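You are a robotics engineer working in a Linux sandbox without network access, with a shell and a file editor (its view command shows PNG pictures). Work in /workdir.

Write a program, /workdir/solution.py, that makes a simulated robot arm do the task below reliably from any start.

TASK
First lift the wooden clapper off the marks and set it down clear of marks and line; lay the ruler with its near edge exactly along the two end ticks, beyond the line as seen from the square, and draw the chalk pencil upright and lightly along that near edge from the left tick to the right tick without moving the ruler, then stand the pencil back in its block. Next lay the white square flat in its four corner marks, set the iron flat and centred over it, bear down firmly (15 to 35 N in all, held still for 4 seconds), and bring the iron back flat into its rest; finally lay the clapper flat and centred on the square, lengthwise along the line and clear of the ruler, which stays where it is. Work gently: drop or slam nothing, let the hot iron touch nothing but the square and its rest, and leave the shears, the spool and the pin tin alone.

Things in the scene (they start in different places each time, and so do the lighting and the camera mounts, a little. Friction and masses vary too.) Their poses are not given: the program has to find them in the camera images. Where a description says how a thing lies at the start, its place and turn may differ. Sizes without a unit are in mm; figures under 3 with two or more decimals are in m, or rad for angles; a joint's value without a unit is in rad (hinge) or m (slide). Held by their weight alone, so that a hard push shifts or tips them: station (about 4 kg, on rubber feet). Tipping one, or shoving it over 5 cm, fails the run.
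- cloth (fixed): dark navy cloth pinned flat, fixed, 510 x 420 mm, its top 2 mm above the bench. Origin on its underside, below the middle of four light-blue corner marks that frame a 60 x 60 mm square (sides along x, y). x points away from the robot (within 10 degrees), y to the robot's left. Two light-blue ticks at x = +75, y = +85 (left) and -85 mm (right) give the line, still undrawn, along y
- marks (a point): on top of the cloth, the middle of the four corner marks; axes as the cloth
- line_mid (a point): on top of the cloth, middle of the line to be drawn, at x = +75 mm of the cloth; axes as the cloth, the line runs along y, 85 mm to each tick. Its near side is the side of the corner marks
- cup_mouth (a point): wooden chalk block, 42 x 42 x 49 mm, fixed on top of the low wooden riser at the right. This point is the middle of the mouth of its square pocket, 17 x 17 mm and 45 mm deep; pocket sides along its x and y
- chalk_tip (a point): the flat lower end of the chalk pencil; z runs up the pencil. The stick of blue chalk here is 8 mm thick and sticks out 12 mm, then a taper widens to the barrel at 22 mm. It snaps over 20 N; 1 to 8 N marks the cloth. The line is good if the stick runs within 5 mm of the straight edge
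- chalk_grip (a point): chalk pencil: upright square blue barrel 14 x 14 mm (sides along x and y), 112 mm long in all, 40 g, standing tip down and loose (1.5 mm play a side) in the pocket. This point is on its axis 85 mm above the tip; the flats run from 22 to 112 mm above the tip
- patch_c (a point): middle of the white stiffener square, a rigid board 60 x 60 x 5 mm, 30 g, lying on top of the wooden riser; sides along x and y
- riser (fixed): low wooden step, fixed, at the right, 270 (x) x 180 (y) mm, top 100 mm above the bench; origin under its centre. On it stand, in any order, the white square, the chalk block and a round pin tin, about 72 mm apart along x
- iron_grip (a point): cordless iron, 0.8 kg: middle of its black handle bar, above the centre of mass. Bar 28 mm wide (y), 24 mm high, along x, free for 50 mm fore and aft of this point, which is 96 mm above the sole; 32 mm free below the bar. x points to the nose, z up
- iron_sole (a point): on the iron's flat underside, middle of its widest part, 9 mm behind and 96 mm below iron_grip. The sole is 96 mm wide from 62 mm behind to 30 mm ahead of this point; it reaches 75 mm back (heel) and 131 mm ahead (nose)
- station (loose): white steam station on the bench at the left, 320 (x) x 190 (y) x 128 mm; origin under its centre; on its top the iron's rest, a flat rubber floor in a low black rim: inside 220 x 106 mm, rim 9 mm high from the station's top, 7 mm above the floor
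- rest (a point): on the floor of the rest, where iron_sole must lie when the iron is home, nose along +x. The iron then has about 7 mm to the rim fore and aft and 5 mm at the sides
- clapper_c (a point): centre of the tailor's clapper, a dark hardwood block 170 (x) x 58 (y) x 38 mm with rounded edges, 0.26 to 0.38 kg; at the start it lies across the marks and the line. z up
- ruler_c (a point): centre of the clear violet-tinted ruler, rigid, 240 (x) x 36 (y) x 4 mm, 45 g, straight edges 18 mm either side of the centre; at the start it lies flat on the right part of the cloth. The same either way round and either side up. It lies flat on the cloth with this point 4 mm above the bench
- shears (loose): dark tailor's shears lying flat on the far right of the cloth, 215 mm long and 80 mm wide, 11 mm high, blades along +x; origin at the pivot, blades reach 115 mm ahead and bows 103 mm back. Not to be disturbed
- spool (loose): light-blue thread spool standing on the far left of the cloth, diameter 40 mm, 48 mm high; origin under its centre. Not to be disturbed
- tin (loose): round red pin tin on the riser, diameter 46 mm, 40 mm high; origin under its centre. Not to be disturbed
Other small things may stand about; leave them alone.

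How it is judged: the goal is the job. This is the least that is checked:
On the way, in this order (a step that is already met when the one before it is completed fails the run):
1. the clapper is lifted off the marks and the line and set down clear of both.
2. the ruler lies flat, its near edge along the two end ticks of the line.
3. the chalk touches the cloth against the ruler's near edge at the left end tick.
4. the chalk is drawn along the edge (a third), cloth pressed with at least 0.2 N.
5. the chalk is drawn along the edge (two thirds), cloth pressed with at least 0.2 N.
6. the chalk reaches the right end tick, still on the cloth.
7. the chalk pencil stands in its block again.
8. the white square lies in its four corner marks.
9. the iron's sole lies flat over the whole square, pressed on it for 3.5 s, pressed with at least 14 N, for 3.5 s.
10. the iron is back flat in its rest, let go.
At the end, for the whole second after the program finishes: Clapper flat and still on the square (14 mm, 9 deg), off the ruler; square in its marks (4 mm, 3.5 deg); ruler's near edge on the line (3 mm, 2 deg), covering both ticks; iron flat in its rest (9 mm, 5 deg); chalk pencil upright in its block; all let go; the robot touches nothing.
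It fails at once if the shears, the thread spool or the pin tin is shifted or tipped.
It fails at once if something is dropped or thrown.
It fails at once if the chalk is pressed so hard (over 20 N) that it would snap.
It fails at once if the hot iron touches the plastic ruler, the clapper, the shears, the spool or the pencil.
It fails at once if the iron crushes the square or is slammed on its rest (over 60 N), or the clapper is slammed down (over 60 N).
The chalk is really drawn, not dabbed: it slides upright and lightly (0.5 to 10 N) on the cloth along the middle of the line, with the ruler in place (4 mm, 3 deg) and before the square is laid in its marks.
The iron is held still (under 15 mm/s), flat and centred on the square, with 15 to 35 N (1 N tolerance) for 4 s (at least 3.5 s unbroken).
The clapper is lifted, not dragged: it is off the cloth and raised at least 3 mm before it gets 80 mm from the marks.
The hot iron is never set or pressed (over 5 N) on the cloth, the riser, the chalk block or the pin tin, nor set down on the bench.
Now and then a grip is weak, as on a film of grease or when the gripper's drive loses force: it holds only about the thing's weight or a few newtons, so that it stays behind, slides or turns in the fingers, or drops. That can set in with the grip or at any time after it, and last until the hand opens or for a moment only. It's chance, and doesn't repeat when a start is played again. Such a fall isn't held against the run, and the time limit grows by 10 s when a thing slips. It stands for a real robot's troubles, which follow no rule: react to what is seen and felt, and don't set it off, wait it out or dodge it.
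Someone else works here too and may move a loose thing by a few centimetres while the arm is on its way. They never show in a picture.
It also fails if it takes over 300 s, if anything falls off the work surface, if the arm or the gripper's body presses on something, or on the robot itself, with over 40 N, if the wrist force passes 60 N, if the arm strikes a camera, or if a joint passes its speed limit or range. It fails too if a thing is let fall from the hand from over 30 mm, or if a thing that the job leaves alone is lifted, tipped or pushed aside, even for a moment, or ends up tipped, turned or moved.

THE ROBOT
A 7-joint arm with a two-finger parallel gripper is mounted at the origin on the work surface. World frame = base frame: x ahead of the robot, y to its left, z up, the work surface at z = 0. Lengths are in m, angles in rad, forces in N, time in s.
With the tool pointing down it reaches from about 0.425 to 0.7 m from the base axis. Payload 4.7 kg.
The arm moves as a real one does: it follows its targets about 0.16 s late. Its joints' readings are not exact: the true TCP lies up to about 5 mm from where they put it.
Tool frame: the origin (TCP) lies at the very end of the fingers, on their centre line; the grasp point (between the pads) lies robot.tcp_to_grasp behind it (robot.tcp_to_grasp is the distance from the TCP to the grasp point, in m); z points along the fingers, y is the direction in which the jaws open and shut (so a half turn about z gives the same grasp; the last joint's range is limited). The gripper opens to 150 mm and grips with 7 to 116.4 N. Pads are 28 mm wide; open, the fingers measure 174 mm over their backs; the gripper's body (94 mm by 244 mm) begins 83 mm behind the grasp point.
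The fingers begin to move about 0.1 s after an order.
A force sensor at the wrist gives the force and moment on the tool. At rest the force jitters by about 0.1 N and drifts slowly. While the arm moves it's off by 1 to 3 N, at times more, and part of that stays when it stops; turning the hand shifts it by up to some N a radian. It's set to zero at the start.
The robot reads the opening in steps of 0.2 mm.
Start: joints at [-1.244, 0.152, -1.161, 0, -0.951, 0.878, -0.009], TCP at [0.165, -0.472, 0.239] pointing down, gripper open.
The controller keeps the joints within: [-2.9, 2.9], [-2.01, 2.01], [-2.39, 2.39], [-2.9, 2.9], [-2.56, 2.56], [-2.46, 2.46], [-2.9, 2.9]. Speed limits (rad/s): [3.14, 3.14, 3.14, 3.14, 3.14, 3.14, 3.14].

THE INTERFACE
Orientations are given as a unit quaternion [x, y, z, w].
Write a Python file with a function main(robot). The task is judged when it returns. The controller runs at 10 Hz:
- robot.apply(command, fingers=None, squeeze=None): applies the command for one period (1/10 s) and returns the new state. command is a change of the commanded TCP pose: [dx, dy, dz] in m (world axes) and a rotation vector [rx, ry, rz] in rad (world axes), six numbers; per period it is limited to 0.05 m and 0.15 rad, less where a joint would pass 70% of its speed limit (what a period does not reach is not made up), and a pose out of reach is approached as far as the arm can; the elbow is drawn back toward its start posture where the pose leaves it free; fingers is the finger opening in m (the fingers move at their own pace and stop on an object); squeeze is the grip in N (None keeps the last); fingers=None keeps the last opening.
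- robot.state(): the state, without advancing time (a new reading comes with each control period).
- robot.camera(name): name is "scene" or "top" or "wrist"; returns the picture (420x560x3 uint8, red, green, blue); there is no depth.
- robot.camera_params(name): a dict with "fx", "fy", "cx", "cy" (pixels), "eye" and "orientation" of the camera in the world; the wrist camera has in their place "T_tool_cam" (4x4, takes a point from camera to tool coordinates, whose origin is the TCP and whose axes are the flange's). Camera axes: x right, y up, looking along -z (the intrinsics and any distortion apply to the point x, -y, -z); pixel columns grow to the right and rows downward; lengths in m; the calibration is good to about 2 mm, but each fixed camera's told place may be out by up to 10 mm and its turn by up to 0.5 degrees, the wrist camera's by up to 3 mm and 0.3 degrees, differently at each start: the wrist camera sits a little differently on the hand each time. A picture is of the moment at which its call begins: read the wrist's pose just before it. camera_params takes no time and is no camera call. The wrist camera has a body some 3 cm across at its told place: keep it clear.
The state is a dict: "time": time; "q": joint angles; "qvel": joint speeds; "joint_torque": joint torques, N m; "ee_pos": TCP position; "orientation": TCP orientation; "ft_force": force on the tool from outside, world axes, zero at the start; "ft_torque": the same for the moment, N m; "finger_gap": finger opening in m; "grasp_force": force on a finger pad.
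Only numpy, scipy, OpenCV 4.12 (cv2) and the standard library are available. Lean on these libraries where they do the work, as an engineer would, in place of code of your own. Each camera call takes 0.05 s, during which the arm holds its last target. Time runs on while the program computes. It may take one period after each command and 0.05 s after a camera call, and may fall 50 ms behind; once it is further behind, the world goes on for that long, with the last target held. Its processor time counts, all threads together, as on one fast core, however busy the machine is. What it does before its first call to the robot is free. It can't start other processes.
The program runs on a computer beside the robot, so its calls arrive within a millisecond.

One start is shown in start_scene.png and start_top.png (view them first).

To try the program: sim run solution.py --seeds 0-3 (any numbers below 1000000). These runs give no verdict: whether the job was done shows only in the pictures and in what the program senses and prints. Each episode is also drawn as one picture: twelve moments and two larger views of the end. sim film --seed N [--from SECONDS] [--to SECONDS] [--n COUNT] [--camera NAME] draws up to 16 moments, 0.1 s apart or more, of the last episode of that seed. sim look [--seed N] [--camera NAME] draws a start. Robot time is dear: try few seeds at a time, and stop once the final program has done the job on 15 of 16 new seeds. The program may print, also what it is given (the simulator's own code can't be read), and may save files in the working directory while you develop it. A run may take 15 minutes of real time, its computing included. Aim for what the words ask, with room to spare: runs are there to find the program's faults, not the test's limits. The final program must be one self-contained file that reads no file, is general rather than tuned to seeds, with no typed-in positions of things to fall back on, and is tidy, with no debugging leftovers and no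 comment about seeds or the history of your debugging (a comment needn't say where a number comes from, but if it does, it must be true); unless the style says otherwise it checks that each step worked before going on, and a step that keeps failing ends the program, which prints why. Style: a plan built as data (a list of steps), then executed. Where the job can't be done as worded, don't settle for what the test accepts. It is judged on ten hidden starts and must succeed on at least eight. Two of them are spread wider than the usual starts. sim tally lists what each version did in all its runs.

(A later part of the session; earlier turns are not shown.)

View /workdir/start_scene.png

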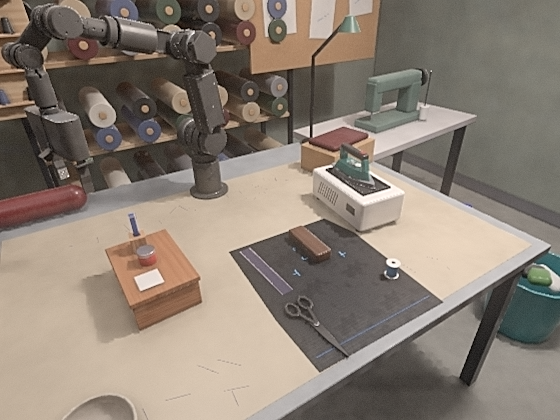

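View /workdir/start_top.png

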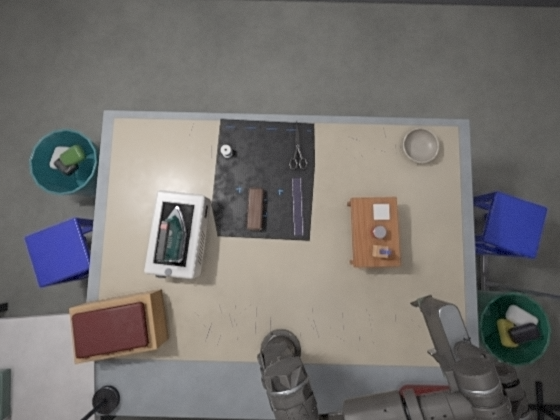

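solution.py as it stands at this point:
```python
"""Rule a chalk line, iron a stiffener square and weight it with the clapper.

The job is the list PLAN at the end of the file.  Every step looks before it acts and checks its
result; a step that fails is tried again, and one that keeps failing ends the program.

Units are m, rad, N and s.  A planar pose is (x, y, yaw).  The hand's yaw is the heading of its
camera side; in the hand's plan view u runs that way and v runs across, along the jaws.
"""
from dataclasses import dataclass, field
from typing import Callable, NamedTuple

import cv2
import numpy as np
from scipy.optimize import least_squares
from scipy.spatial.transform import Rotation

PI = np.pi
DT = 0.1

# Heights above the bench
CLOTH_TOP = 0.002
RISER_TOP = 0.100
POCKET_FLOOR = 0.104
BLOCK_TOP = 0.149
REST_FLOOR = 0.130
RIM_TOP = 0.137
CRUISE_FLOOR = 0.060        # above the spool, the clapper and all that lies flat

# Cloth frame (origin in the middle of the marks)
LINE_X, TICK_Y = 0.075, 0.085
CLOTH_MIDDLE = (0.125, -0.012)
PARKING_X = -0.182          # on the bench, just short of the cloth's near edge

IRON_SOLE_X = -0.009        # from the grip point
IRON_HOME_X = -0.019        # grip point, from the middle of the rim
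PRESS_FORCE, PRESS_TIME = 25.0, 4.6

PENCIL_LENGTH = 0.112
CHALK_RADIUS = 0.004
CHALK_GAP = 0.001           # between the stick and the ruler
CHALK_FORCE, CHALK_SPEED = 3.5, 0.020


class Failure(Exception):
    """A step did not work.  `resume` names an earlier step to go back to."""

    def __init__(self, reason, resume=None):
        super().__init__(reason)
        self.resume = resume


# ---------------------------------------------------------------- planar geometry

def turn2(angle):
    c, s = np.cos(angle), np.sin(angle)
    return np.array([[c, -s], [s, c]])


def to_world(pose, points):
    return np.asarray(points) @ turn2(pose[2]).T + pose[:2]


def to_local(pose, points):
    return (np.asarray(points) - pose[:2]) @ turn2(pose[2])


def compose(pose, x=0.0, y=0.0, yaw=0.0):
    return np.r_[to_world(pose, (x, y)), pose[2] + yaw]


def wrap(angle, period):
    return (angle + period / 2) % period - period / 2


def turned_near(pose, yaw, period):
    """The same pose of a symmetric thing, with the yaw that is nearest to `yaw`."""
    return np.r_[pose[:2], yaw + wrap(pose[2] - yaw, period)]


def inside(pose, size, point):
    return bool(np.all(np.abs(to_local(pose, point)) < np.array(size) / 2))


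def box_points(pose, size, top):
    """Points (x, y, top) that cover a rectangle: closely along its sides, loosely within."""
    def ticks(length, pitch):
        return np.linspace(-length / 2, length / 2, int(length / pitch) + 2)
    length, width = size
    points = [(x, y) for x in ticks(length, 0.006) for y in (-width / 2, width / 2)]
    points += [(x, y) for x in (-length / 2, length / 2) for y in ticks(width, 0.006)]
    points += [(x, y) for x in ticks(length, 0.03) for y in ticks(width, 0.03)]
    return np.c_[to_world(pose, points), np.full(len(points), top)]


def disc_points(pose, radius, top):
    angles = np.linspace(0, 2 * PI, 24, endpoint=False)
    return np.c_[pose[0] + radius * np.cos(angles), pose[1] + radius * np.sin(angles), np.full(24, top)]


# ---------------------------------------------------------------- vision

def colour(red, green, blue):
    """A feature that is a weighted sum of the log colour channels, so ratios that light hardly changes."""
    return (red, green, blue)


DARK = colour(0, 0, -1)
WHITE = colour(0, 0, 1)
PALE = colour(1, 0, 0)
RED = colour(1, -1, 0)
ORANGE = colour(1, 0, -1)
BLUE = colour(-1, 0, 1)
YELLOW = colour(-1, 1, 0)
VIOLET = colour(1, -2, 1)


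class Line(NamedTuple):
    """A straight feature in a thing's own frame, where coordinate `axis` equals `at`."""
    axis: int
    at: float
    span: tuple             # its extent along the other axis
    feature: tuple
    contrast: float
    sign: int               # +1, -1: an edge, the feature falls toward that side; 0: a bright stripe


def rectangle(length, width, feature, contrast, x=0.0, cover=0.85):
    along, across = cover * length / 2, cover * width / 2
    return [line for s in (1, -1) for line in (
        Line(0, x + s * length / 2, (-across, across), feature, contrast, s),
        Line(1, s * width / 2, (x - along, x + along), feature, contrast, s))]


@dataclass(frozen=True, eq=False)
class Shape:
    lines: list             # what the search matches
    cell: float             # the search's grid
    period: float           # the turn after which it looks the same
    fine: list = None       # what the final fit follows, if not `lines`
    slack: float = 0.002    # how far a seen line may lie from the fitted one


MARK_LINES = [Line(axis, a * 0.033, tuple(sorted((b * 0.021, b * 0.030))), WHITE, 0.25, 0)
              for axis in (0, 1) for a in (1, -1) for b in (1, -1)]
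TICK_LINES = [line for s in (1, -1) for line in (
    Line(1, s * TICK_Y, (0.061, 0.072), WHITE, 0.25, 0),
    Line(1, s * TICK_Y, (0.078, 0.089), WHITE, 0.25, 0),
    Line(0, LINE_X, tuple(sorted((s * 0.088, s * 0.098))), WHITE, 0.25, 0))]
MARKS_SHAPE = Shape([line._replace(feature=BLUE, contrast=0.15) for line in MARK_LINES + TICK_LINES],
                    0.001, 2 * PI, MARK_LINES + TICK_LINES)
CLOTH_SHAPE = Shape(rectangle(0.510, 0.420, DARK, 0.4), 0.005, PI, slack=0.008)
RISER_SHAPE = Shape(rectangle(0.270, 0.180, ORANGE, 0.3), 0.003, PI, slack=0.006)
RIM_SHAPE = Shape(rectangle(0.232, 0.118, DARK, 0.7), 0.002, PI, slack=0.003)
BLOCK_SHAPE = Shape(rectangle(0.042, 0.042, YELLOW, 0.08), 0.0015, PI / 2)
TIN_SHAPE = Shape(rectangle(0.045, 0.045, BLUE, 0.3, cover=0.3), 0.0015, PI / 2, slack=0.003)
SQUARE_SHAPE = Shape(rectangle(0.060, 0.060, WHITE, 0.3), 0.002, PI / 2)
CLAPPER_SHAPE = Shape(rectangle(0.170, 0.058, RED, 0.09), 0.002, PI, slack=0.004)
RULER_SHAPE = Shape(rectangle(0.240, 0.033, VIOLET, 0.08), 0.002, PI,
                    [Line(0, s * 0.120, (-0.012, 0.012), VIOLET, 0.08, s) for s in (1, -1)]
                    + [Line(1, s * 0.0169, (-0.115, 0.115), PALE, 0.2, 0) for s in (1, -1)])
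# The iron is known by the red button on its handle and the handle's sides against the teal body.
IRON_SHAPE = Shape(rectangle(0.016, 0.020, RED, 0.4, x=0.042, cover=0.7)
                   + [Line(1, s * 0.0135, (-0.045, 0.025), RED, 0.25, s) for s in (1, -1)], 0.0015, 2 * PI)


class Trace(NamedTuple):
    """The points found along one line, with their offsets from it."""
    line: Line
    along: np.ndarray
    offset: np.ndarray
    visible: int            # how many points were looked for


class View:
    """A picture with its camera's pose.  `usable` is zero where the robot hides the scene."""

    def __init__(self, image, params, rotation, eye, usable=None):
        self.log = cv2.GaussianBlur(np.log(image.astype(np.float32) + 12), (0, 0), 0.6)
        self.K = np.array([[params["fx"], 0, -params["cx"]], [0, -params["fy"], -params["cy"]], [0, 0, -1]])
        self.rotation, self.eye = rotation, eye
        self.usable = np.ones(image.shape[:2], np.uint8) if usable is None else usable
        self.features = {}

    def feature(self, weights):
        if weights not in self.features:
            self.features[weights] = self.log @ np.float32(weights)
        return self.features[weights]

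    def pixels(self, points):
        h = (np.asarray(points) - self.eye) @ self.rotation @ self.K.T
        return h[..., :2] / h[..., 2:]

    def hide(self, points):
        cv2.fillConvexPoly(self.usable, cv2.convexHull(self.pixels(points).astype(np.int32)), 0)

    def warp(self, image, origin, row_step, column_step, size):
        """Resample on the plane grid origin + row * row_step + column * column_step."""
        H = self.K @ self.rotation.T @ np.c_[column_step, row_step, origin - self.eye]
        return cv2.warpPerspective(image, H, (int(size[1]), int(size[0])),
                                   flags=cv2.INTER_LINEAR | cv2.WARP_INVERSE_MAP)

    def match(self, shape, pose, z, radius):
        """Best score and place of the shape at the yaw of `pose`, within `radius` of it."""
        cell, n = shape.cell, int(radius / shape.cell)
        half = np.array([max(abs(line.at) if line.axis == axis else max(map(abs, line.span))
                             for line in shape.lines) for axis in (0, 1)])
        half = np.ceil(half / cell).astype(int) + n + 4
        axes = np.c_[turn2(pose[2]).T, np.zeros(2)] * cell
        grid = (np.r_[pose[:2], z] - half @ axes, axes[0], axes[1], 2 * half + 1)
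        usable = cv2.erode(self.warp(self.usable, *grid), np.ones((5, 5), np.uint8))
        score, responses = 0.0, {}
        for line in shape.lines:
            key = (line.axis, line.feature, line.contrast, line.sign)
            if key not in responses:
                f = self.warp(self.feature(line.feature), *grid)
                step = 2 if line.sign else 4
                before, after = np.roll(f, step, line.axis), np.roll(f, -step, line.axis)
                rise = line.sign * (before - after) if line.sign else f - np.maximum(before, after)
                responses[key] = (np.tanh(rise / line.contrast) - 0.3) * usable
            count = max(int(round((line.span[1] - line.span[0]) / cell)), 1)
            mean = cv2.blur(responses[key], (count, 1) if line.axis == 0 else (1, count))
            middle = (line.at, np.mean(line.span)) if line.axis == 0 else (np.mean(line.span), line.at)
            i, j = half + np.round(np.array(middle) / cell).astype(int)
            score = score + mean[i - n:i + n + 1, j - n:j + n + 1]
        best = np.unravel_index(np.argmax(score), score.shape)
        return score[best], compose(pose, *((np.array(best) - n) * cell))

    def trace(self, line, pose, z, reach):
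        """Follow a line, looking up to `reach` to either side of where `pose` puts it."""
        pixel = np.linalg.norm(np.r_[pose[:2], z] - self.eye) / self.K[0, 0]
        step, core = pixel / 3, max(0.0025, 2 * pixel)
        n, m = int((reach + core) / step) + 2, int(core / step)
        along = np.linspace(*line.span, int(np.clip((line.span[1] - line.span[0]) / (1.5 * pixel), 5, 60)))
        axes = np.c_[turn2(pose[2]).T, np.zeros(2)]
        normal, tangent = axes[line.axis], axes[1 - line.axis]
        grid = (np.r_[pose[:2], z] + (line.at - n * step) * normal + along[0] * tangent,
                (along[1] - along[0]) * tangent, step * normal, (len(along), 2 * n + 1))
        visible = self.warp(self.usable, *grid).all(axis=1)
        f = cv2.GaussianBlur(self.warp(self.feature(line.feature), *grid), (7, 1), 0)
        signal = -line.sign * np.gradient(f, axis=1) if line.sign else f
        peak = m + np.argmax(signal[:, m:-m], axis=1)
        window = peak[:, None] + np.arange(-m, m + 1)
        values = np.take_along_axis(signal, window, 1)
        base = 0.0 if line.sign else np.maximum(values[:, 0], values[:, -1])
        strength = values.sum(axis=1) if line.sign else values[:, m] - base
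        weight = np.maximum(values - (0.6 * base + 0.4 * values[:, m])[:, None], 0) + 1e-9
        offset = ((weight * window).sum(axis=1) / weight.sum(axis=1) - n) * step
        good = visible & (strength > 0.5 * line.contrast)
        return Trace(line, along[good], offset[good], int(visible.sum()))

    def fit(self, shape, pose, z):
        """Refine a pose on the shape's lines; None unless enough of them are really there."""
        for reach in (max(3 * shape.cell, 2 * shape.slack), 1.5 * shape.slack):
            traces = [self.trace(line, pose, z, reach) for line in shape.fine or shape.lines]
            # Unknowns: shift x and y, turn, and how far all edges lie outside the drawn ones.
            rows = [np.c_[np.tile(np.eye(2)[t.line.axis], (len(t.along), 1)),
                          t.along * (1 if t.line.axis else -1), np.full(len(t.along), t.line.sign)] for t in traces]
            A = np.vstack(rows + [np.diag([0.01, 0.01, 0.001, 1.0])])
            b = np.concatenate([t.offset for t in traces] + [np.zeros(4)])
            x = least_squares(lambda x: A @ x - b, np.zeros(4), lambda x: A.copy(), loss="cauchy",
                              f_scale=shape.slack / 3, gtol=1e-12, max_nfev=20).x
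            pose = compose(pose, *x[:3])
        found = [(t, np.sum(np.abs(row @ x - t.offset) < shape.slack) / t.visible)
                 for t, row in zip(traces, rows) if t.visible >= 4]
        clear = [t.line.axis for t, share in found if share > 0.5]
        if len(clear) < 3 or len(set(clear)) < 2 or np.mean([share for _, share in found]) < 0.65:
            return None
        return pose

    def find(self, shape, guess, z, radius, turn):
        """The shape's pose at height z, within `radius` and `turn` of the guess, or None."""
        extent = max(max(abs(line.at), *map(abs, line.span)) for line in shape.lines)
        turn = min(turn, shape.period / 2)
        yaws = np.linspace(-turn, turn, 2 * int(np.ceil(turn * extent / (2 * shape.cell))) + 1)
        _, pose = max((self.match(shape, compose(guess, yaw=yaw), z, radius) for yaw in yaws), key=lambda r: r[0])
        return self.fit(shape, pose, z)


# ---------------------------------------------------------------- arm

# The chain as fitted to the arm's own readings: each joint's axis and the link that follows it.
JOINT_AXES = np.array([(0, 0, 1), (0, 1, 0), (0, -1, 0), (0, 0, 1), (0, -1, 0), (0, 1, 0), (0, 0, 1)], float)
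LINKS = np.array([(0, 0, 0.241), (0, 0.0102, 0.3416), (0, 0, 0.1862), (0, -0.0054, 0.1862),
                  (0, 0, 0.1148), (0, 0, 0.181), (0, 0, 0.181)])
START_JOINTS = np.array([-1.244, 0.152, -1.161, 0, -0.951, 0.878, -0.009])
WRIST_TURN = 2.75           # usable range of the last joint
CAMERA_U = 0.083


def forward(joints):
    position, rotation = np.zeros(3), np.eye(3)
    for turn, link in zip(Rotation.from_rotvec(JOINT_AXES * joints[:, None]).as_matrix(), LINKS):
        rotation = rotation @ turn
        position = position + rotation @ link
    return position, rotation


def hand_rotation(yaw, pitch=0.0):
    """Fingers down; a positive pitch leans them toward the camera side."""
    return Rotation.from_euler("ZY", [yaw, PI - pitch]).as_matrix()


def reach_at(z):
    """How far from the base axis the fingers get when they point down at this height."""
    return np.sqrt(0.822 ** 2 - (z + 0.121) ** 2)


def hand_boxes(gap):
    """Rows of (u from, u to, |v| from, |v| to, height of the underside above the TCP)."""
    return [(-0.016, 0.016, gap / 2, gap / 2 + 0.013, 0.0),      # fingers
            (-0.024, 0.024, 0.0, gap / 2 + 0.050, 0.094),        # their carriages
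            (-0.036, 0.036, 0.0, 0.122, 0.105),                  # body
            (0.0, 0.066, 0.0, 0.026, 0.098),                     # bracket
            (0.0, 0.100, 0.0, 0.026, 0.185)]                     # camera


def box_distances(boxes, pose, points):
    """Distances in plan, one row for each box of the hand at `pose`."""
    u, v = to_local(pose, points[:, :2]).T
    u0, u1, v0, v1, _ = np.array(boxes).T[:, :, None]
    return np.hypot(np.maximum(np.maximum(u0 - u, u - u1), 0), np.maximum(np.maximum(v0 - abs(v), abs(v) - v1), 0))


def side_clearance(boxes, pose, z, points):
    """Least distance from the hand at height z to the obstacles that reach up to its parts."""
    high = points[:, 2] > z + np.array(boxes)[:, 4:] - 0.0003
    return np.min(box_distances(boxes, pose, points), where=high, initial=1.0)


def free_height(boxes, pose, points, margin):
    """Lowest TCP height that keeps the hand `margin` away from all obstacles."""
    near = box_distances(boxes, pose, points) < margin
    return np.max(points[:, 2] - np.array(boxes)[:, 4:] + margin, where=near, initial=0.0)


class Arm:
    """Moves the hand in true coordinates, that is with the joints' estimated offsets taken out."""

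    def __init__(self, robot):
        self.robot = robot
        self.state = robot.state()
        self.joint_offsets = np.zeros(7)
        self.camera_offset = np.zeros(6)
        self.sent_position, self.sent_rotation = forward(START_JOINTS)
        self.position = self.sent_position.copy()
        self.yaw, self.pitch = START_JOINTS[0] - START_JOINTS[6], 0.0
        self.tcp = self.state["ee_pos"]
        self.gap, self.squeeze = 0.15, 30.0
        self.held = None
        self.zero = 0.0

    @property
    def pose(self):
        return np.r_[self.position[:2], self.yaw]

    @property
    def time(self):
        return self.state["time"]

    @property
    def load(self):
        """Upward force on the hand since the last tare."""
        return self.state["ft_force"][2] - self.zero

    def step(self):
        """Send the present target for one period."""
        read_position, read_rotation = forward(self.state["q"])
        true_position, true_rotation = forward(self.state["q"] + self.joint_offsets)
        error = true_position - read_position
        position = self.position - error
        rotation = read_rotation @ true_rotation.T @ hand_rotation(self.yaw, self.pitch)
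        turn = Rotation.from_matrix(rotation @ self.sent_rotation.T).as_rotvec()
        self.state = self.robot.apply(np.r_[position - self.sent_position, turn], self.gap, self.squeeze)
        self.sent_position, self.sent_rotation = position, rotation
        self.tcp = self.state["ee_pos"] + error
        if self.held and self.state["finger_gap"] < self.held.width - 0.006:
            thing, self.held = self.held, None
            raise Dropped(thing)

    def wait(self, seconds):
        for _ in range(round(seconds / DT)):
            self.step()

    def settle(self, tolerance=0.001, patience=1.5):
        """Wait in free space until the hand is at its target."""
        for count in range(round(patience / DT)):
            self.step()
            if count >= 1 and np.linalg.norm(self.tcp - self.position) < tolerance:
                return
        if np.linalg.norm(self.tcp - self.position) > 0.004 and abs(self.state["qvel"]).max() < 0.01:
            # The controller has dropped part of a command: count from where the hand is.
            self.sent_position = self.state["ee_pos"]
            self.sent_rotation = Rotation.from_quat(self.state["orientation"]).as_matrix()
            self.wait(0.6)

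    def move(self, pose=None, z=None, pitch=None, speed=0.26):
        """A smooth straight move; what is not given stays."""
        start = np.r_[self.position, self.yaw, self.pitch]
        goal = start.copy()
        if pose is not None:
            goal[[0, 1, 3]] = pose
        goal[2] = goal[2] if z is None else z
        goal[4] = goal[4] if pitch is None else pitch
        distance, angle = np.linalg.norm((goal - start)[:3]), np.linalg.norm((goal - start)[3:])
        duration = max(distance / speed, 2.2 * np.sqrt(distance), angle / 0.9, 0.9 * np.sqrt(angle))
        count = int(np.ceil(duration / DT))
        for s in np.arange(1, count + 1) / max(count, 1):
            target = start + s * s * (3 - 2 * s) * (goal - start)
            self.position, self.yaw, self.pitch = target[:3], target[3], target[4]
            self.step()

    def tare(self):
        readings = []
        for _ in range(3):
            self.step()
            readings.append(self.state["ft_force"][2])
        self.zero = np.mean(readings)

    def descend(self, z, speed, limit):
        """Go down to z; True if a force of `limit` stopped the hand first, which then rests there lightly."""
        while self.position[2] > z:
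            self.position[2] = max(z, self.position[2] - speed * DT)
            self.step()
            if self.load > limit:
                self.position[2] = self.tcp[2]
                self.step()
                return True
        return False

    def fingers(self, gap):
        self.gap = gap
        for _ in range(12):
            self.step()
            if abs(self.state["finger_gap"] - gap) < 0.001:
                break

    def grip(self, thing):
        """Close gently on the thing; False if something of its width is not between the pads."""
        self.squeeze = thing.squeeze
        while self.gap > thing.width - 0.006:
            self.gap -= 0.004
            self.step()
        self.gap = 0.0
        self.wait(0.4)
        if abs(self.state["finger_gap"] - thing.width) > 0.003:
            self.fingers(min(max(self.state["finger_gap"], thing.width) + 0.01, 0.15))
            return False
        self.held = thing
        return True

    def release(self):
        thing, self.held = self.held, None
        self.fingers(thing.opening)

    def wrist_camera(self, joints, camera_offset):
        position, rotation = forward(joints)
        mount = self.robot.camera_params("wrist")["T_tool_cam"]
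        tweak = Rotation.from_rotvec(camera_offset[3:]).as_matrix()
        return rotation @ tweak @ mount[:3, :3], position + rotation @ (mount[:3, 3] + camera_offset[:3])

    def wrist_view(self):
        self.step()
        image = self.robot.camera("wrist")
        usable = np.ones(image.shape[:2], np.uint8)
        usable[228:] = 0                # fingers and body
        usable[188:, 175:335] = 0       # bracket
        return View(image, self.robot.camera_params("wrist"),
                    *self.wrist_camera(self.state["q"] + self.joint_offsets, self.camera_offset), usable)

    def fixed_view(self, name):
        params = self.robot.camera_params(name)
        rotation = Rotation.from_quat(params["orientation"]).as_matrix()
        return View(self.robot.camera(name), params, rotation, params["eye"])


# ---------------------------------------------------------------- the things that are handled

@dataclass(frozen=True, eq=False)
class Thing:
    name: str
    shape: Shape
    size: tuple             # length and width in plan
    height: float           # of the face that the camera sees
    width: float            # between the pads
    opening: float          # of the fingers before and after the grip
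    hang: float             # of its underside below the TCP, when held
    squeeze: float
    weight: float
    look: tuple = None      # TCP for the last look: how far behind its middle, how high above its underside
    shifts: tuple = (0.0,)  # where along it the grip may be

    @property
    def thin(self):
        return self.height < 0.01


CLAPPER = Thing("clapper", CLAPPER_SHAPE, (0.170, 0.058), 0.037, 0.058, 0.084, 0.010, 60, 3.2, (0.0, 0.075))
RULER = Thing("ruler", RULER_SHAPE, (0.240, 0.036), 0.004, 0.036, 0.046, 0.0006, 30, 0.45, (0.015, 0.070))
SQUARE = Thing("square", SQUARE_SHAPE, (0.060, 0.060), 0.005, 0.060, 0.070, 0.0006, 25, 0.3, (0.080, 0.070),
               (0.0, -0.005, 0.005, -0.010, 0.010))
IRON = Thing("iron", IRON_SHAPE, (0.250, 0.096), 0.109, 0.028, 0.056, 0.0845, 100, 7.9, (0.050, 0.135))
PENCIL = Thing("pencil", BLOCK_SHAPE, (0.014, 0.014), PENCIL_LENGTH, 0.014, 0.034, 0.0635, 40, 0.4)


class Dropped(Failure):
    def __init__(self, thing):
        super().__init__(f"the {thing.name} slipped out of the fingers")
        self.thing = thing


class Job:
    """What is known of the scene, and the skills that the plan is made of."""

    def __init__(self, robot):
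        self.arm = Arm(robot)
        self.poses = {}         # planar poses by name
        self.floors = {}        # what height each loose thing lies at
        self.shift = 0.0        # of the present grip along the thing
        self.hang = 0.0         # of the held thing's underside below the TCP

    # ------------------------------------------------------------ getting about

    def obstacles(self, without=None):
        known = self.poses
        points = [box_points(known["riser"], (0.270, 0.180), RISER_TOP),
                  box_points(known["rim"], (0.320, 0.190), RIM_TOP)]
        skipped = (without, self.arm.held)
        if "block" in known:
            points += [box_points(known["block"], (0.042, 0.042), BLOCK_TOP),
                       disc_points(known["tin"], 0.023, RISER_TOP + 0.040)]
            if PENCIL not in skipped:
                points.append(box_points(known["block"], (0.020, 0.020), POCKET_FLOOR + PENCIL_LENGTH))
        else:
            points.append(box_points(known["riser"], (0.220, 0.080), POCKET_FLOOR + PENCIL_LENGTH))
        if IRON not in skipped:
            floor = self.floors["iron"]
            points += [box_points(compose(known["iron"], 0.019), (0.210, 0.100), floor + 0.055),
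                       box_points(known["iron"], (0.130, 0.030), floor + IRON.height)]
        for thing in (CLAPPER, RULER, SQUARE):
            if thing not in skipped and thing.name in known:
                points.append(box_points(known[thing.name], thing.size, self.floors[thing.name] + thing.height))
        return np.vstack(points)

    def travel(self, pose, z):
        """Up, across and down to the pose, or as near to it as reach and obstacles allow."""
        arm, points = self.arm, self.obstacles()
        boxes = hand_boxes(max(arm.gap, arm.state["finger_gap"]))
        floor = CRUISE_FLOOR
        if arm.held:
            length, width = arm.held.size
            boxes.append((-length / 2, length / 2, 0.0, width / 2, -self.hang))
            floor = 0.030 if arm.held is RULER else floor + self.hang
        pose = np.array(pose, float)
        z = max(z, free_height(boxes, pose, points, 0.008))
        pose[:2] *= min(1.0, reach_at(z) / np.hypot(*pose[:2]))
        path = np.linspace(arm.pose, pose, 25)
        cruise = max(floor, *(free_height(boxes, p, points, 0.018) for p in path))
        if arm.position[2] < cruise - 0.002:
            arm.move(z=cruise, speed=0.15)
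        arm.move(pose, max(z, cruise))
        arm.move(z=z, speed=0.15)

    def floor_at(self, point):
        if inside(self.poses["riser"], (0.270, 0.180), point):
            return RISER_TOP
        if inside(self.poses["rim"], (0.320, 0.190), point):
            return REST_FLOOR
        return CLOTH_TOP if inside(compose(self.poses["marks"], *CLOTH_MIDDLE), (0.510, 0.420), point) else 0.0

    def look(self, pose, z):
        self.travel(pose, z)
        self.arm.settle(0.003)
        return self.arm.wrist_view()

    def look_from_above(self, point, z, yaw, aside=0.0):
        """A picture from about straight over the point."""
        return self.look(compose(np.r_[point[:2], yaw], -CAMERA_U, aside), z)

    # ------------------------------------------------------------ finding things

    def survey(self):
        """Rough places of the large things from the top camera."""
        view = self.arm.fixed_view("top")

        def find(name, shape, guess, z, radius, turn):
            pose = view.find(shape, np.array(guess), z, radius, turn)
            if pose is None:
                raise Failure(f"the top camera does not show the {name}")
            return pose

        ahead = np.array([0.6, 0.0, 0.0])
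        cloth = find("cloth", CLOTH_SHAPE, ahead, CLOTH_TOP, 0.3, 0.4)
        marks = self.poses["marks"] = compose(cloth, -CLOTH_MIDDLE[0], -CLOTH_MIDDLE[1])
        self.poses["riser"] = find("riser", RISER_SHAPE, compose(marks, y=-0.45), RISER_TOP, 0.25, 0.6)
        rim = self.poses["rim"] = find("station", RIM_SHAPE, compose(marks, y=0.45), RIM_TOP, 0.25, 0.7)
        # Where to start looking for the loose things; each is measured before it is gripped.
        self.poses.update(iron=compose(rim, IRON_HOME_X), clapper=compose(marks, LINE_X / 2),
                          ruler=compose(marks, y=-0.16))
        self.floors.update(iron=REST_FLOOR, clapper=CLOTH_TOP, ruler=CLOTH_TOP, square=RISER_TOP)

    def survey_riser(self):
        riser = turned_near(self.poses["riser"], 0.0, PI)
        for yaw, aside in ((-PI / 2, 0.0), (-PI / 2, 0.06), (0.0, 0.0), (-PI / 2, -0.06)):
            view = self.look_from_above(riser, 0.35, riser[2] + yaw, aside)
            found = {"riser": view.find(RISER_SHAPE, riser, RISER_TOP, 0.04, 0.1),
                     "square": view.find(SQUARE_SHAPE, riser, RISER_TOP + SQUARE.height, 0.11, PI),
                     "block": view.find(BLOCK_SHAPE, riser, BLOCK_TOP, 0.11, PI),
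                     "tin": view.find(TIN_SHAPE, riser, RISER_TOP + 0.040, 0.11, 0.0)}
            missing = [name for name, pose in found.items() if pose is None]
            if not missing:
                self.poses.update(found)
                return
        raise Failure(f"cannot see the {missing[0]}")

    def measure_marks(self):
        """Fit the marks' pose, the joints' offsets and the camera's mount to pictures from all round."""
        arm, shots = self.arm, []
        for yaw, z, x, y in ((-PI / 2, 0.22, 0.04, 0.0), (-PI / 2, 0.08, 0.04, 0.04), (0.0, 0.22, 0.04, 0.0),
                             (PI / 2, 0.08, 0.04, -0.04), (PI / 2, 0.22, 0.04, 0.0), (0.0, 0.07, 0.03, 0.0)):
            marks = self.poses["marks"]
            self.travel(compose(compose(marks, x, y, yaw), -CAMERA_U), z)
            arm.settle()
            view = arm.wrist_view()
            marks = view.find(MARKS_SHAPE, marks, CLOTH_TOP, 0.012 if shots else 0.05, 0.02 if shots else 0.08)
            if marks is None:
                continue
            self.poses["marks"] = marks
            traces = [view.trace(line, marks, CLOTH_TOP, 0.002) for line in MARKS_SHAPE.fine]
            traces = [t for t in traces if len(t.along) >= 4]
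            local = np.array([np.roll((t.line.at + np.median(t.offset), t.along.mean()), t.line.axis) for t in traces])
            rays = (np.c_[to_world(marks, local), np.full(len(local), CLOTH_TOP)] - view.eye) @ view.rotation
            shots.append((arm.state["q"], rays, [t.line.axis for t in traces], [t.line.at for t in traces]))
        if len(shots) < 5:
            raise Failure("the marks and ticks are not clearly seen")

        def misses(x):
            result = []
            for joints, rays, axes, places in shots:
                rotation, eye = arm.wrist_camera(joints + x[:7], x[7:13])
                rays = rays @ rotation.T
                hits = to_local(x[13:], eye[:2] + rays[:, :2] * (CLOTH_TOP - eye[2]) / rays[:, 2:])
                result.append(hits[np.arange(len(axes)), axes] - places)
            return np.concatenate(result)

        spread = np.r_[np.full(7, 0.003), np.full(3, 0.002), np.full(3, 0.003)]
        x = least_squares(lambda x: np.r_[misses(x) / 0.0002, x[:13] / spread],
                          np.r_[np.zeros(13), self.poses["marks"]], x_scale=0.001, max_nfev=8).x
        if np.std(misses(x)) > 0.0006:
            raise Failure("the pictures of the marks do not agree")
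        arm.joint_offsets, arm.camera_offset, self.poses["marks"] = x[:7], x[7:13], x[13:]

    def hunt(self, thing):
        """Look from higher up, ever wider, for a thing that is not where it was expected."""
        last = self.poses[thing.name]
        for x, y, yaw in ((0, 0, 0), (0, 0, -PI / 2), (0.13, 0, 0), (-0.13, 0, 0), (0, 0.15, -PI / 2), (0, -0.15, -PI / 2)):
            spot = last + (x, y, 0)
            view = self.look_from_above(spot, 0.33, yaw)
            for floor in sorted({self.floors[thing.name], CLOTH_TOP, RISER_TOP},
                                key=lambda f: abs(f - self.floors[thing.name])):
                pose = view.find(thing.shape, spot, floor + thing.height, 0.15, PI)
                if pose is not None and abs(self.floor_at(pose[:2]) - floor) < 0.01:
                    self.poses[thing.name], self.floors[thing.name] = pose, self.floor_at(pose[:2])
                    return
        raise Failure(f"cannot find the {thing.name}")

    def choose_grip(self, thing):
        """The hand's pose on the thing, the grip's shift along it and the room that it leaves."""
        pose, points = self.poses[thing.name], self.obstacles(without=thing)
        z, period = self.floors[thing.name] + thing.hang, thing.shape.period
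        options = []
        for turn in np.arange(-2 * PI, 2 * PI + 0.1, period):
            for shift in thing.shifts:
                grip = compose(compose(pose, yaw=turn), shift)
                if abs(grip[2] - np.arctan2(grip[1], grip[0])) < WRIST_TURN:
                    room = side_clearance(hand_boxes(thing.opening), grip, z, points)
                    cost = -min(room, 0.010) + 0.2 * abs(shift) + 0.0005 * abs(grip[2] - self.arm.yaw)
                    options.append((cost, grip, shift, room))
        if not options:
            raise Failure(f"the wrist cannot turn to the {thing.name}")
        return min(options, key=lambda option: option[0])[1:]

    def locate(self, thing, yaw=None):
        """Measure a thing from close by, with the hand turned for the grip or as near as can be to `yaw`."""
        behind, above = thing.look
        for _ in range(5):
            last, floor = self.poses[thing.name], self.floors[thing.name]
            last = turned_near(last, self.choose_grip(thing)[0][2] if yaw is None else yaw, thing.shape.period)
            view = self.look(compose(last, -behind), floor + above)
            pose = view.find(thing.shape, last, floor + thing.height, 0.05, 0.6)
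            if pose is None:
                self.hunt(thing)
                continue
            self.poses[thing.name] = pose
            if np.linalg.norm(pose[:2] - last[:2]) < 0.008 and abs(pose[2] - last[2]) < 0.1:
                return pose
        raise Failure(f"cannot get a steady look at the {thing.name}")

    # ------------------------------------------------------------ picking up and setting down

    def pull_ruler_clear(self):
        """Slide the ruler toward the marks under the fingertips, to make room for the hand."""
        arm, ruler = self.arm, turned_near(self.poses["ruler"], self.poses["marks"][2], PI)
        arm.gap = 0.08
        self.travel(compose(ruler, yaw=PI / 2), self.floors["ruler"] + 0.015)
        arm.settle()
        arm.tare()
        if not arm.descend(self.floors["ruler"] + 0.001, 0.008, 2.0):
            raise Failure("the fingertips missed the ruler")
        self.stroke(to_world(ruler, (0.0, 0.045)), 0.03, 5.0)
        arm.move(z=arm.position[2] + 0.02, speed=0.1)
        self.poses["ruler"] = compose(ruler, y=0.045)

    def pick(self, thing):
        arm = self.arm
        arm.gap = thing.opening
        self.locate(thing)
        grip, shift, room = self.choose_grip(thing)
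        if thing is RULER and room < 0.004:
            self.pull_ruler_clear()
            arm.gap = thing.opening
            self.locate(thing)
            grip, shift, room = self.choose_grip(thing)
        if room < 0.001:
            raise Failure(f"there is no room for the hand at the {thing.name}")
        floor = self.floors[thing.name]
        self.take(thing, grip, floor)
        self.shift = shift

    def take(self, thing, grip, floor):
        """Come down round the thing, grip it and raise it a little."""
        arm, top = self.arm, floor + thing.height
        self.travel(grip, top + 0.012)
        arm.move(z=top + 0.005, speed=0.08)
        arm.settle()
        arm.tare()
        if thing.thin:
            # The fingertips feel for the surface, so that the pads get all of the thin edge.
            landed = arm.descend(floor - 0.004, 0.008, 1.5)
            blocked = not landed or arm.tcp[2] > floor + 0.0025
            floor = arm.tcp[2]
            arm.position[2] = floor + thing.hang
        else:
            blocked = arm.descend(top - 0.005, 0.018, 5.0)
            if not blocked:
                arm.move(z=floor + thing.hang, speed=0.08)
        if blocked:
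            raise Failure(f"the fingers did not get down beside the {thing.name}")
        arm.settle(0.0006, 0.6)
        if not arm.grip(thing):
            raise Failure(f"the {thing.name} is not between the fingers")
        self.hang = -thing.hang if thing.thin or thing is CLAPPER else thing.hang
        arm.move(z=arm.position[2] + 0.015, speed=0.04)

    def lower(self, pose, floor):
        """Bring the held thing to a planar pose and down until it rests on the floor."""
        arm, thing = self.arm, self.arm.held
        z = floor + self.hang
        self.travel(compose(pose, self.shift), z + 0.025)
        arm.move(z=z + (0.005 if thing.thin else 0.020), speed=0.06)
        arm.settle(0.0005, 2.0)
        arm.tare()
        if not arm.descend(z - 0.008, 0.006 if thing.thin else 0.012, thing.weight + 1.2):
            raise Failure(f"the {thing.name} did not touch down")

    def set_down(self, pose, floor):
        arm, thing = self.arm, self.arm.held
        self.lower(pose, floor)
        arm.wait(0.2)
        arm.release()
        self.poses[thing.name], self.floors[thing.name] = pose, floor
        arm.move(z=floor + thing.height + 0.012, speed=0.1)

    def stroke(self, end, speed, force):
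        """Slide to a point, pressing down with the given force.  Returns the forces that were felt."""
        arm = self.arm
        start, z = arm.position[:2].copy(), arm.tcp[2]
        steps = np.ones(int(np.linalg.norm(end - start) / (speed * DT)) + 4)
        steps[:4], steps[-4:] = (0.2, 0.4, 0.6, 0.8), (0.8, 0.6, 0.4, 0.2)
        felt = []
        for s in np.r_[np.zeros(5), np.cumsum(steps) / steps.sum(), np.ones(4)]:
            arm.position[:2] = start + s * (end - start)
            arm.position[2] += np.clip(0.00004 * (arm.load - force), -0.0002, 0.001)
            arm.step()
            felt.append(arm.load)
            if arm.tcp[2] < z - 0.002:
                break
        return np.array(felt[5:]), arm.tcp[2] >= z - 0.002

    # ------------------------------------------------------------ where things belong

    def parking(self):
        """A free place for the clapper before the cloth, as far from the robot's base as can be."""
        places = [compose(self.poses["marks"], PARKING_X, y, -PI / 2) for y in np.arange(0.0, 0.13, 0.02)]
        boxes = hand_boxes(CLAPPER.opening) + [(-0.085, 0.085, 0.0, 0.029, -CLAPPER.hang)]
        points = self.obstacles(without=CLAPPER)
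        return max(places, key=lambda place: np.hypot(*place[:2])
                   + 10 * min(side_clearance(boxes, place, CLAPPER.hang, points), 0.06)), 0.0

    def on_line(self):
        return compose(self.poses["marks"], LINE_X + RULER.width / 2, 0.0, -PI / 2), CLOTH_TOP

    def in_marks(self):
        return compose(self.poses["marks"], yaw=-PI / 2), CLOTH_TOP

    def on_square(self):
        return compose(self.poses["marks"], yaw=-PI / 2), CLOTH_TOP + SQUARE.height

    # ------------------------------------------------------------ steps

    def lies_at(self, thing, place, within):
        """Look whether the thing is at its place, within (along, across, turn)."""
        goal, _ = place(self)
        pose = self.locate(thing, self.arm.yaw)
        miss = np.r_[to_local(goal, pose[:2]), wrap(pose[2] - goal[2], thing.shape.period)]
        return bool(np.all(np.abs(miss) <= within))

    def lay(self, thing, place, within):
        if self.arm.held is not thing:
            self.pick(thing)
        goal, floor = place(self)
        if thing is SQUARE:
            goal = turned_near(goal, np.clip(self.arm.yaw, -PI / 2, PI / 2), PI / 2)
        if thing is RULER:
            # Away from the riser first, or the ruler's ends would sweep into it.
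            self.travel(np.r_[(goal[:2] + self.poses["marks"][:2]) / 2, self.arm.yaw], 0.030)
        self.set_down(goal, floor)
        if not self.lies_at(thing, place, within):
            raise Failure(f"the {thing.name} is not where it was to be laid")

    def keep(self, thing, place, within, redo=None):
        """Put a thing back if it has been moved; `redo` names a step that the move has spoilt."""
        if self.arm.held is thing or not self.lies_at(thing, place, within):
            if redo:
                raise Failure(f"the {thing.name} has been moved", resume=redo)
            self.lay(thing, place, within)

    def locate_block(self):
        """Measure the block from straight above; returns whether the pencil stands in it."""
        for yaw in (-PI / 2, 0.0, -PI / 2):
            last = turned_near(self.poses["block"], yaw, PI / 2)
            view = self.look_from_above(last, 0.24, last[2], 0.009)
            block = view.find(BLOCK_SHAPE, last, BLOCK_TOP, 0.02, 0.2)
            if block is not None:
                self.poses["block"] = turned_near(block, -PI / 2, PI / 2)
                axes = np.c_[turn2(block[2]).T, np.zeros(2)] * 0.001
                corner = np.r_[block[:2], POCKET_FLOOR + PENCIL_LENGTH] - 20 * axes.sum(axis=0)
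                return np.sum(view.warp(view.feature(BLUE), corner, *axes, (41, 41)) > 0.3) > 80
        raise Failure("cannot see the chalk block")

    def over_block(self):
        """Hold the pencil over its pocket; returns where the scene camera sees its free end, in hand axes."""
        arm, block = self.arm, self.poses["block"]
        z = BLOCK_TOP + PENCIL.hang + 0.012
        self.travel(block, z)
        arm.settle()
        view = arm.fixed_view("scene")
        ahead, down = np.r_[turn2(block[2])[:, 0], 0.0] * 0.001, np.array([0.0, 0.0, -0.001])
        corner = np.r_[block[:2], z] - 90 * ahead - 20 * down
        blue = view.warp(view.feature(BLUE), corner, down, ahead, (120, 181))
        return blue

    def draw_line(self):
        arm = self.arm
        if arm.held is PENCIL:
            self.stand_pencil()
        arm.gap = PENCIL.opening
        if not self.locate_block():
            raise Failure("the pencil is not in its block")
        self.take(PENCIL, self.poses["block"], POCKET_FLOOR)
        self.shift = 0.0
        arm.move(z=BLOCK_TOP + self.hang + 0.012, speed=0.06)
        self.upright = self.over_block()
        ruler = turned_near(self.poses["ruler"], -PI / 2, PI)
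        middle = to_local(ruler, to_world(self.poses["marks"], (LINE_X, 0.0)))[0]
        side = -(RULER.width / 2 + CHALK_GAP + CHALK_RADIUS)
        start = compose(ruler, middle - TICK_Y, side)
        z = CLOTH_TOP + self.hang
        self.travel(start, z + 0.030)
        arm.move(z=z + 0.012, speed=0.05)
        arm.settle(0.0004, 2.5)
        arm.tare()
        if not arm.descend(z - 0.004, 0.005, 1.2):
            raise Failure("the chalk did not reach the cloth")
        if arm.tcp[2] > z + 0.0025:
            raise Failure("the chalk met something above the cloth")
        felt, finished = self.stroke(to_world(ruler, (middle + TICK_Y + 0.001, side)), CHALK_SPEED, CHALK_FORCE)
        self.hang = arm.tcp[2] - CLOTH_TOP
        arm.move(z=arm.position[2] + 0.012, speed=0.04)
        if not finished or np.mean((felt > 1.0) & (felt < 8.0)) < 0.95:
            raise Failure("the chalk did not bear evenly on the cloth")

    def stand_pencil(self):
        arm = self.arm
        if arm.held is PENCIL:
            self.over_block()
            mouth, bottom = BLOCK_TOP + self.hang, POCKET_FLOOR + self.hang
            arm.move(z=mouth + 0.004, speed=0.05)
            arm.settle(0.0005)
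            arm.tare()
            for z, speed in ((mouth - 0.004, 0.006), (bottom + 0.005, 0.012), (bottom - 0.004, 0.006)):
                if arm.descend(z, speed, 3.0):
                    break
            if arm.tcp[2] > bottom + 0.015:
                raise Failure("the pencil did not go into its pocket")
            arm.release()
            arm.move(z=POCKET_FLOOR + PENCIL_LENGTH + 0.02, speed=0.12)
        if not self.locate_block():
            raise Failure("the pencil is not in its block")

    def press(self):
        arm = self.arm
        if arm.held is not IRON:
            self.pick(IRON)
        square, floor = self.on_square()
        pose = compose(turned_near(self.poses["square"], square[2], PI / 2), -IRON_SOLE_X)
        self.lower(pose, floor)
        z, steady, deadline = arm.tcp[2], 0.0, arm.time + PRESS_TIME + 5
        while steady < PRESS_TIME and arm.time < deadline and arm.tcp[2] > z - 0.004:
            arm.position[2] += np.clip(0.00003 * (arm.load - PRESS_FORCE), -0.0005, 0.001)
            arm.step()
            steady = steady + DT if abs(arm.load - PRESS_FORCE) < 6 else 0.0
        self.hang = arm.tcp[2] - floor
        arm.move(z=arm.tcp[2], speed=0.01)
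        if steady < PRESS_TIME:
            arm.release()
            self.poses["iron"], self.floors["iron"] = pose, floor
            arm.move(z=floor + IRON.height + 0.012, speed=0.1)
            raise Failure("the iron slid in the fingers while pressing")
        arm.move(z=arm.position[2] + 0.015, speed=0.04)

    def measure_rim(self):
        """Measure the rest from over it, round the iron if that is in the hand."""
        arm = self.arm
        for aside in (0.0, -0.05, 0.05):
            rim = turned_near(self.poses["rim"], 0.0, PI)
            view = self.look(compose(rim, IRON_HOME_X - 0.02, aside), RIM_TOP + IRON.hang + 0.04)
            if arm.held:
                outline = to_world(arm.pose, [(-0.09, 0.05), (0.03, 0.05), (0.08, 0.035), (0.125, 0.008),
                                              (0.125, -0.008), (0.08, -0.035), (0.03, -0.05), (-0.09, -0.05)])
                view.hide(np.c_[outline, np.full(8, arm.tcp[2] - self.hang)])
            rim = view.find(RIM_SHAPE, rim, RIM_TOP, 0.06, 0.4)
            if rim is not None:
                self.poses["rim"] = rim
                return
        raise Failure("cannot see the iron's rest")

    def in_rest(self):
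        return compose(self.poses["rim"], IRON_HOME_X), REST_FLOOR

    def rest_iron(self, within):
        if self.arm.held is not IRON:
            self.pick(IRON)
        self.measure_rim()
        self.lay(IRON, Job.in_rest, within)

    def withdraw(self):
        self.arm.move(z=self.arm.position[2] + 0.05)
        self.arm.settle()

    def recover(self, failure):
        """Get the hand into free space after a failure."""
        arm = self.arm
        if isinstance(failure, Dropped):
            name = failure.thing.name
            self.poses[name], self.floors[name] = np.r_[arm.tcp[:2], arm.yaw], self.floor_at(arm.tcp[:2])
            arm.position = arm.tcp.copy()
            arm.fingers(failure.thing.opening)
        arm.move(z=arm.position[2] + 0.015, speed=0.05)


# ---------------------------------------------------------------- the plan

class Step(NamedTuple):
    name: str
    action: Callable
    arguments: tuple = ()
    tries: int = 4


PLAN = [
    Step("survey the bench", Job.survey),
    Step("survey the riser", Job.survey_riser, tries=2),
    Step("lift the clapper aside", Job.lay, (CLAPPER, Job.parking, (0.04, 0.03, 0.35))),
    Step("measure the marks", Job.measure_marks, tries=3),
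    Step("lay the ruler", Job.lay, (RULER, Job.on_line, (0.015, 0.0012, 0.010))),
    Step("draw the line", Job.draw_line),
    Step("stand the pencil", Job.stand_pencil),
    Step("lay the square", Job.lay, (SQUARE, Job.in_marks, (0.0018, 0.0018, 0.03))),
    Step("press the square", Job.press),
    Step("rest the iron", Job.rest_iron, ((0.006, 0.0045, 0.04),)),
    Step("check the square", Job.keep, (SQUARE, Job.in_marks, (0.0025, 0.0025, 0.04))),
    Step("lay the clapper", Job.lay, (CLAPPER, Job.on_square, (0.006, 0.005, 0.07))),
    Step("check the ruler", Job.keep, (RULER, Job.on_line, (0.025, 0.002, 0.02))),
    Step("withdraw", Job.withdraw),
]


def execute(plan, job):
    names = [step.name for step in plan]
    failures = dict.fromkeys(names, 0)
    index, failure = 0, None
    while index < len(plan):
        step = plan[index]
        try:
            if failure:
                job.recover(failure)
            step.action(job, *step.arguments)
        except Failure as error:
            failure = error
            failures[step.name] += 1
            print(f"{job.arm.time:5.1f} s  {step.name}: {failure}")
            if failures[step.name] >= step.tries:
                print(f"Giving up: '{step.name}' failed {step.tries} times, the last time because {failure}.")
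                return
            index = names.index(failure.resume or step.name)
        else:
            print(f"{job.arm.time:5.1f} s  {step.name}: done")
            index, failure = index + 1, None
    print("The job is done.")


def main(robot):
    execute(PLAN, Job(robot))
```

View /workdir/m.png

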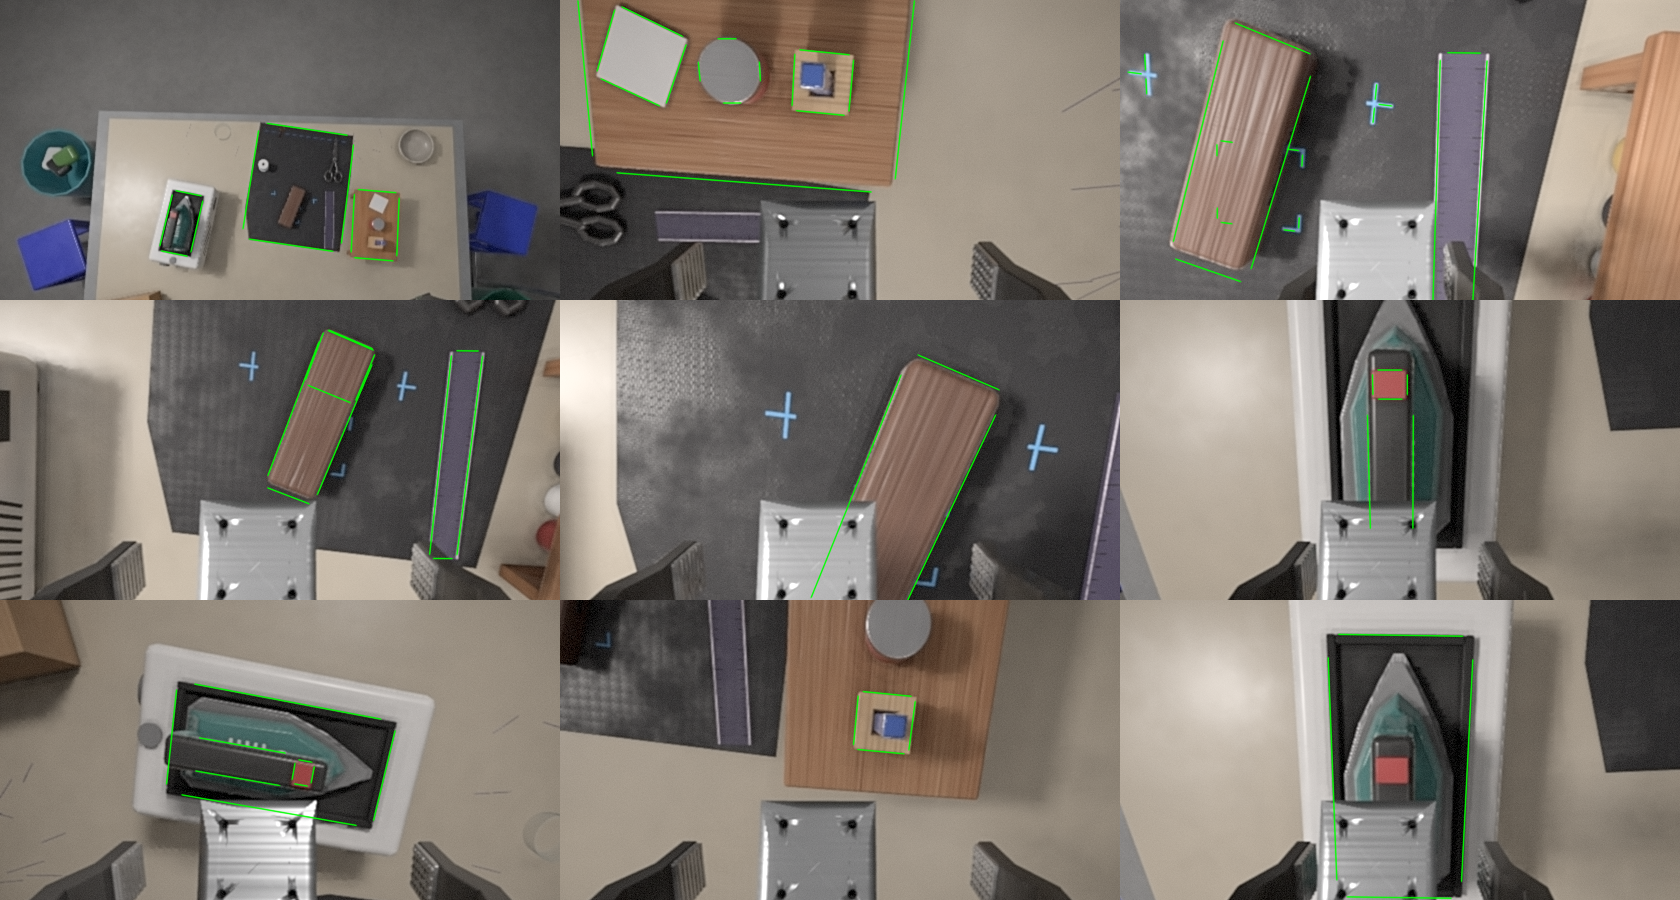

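```bash
cd /workdir; python3 - <<'E'
s=open('solution.py').read()
s=s.replace("""    slack: float = 0.002    # how far a seen line may lie from the fitted one
""","""    slack: float = 0.002    # how far a seen line may lie from the fitted one
    tint: tuple = None      # (feature, least, most) near its middle
""")
s=s.replace("Shape(rectangle(0.060, 0.060, WHITE, 0.3), 0.002, PI / 2)","Shape(rectangle(0.060, 0.060, WHITE, 0.3), 0.002, PI / 2, tint=(ORANGE, -0.2, 0.2))")
s=s.replace("""            return None
        return pose

    def find""","""            return None
        if shape.tint:
            feature, least, most = shape.tint
            middle = self.warp(self.feature(feature), np.r_[pose[:2] - 0.01, z], (0.002, 0, 0), (0, 0.002, 0), (11, 11))
            if not least < np.median(middle) < most:
                return None
        return pose

    def find""")
s=s.replace("self.hang = -thing.hang if thing.thin or thing is CLAPPER else thing.hang","self.hang = thing.hang")
open('solution.py','w').write(s)
E
cat > run.sh <<'E'
cat solution.py devtail.py > dev.py; sim run dev.py --seeds $1
E
sh run.sh 2
```

```text
seed 2: ran (110.82 s, 2.08 s of it while the program computed)
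  peaks (forces smoothed over 0.04 s; joint_speed as a share of its limit): {'wrist_N': 21.43, 'joint_speed': 0.52}
  printed:
      0.0 s  survey the bench: done
          miss BLOCK_SHAPE t=2.9
          miss BLOCK_SHAPE t=4.2
          miss RISER_SHAPE t=6.7
          miss BLOCK_SHAPE t=6.7
          miss BLOCK_SHAPE t=8.9
      8.9 s  survey the riser: cannot see the block
          miss BLOCK_SHAPE t=10.3
     11.3 s  survey the riser: done
          miss CLAPPER_SHAPE t=14.0
          clapper off mm [-0.57 -1.44] deg -0.34
     29.2 s  lift the clapper aside: done
     42.3 s  measure the marks: done
          stroke F min 5.2 mean 7.3 max 12.8 dz 0.0
          ruler off mm [ 0.69 -1.52] deg 0.02
     69.1 s  lay the ruler: the ruler is not where it was to be laid
          ruler off mm [ 1.02 -1.51] deg 0.00
     82.0 s  lay the ruler: the ruler is not where it was to be laid
          ruler off mm [ 0.12 -1.52] deg 0.01
     95.2 s  lay the ruler: the ruler is not where it was to be laid
          ruler off mm [ 0.34 -1.54] deg 0.01
    109.4 s  lay the ruler: the ruler is not where it was to be laid
    Giving up: 'lay the ruler' failed 4 times, the last time because the ruler is not where it was to be laid.
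    tag 45409
seed 2 drawn, picture: /workdir/pics/film_5_2.png
1 run
```

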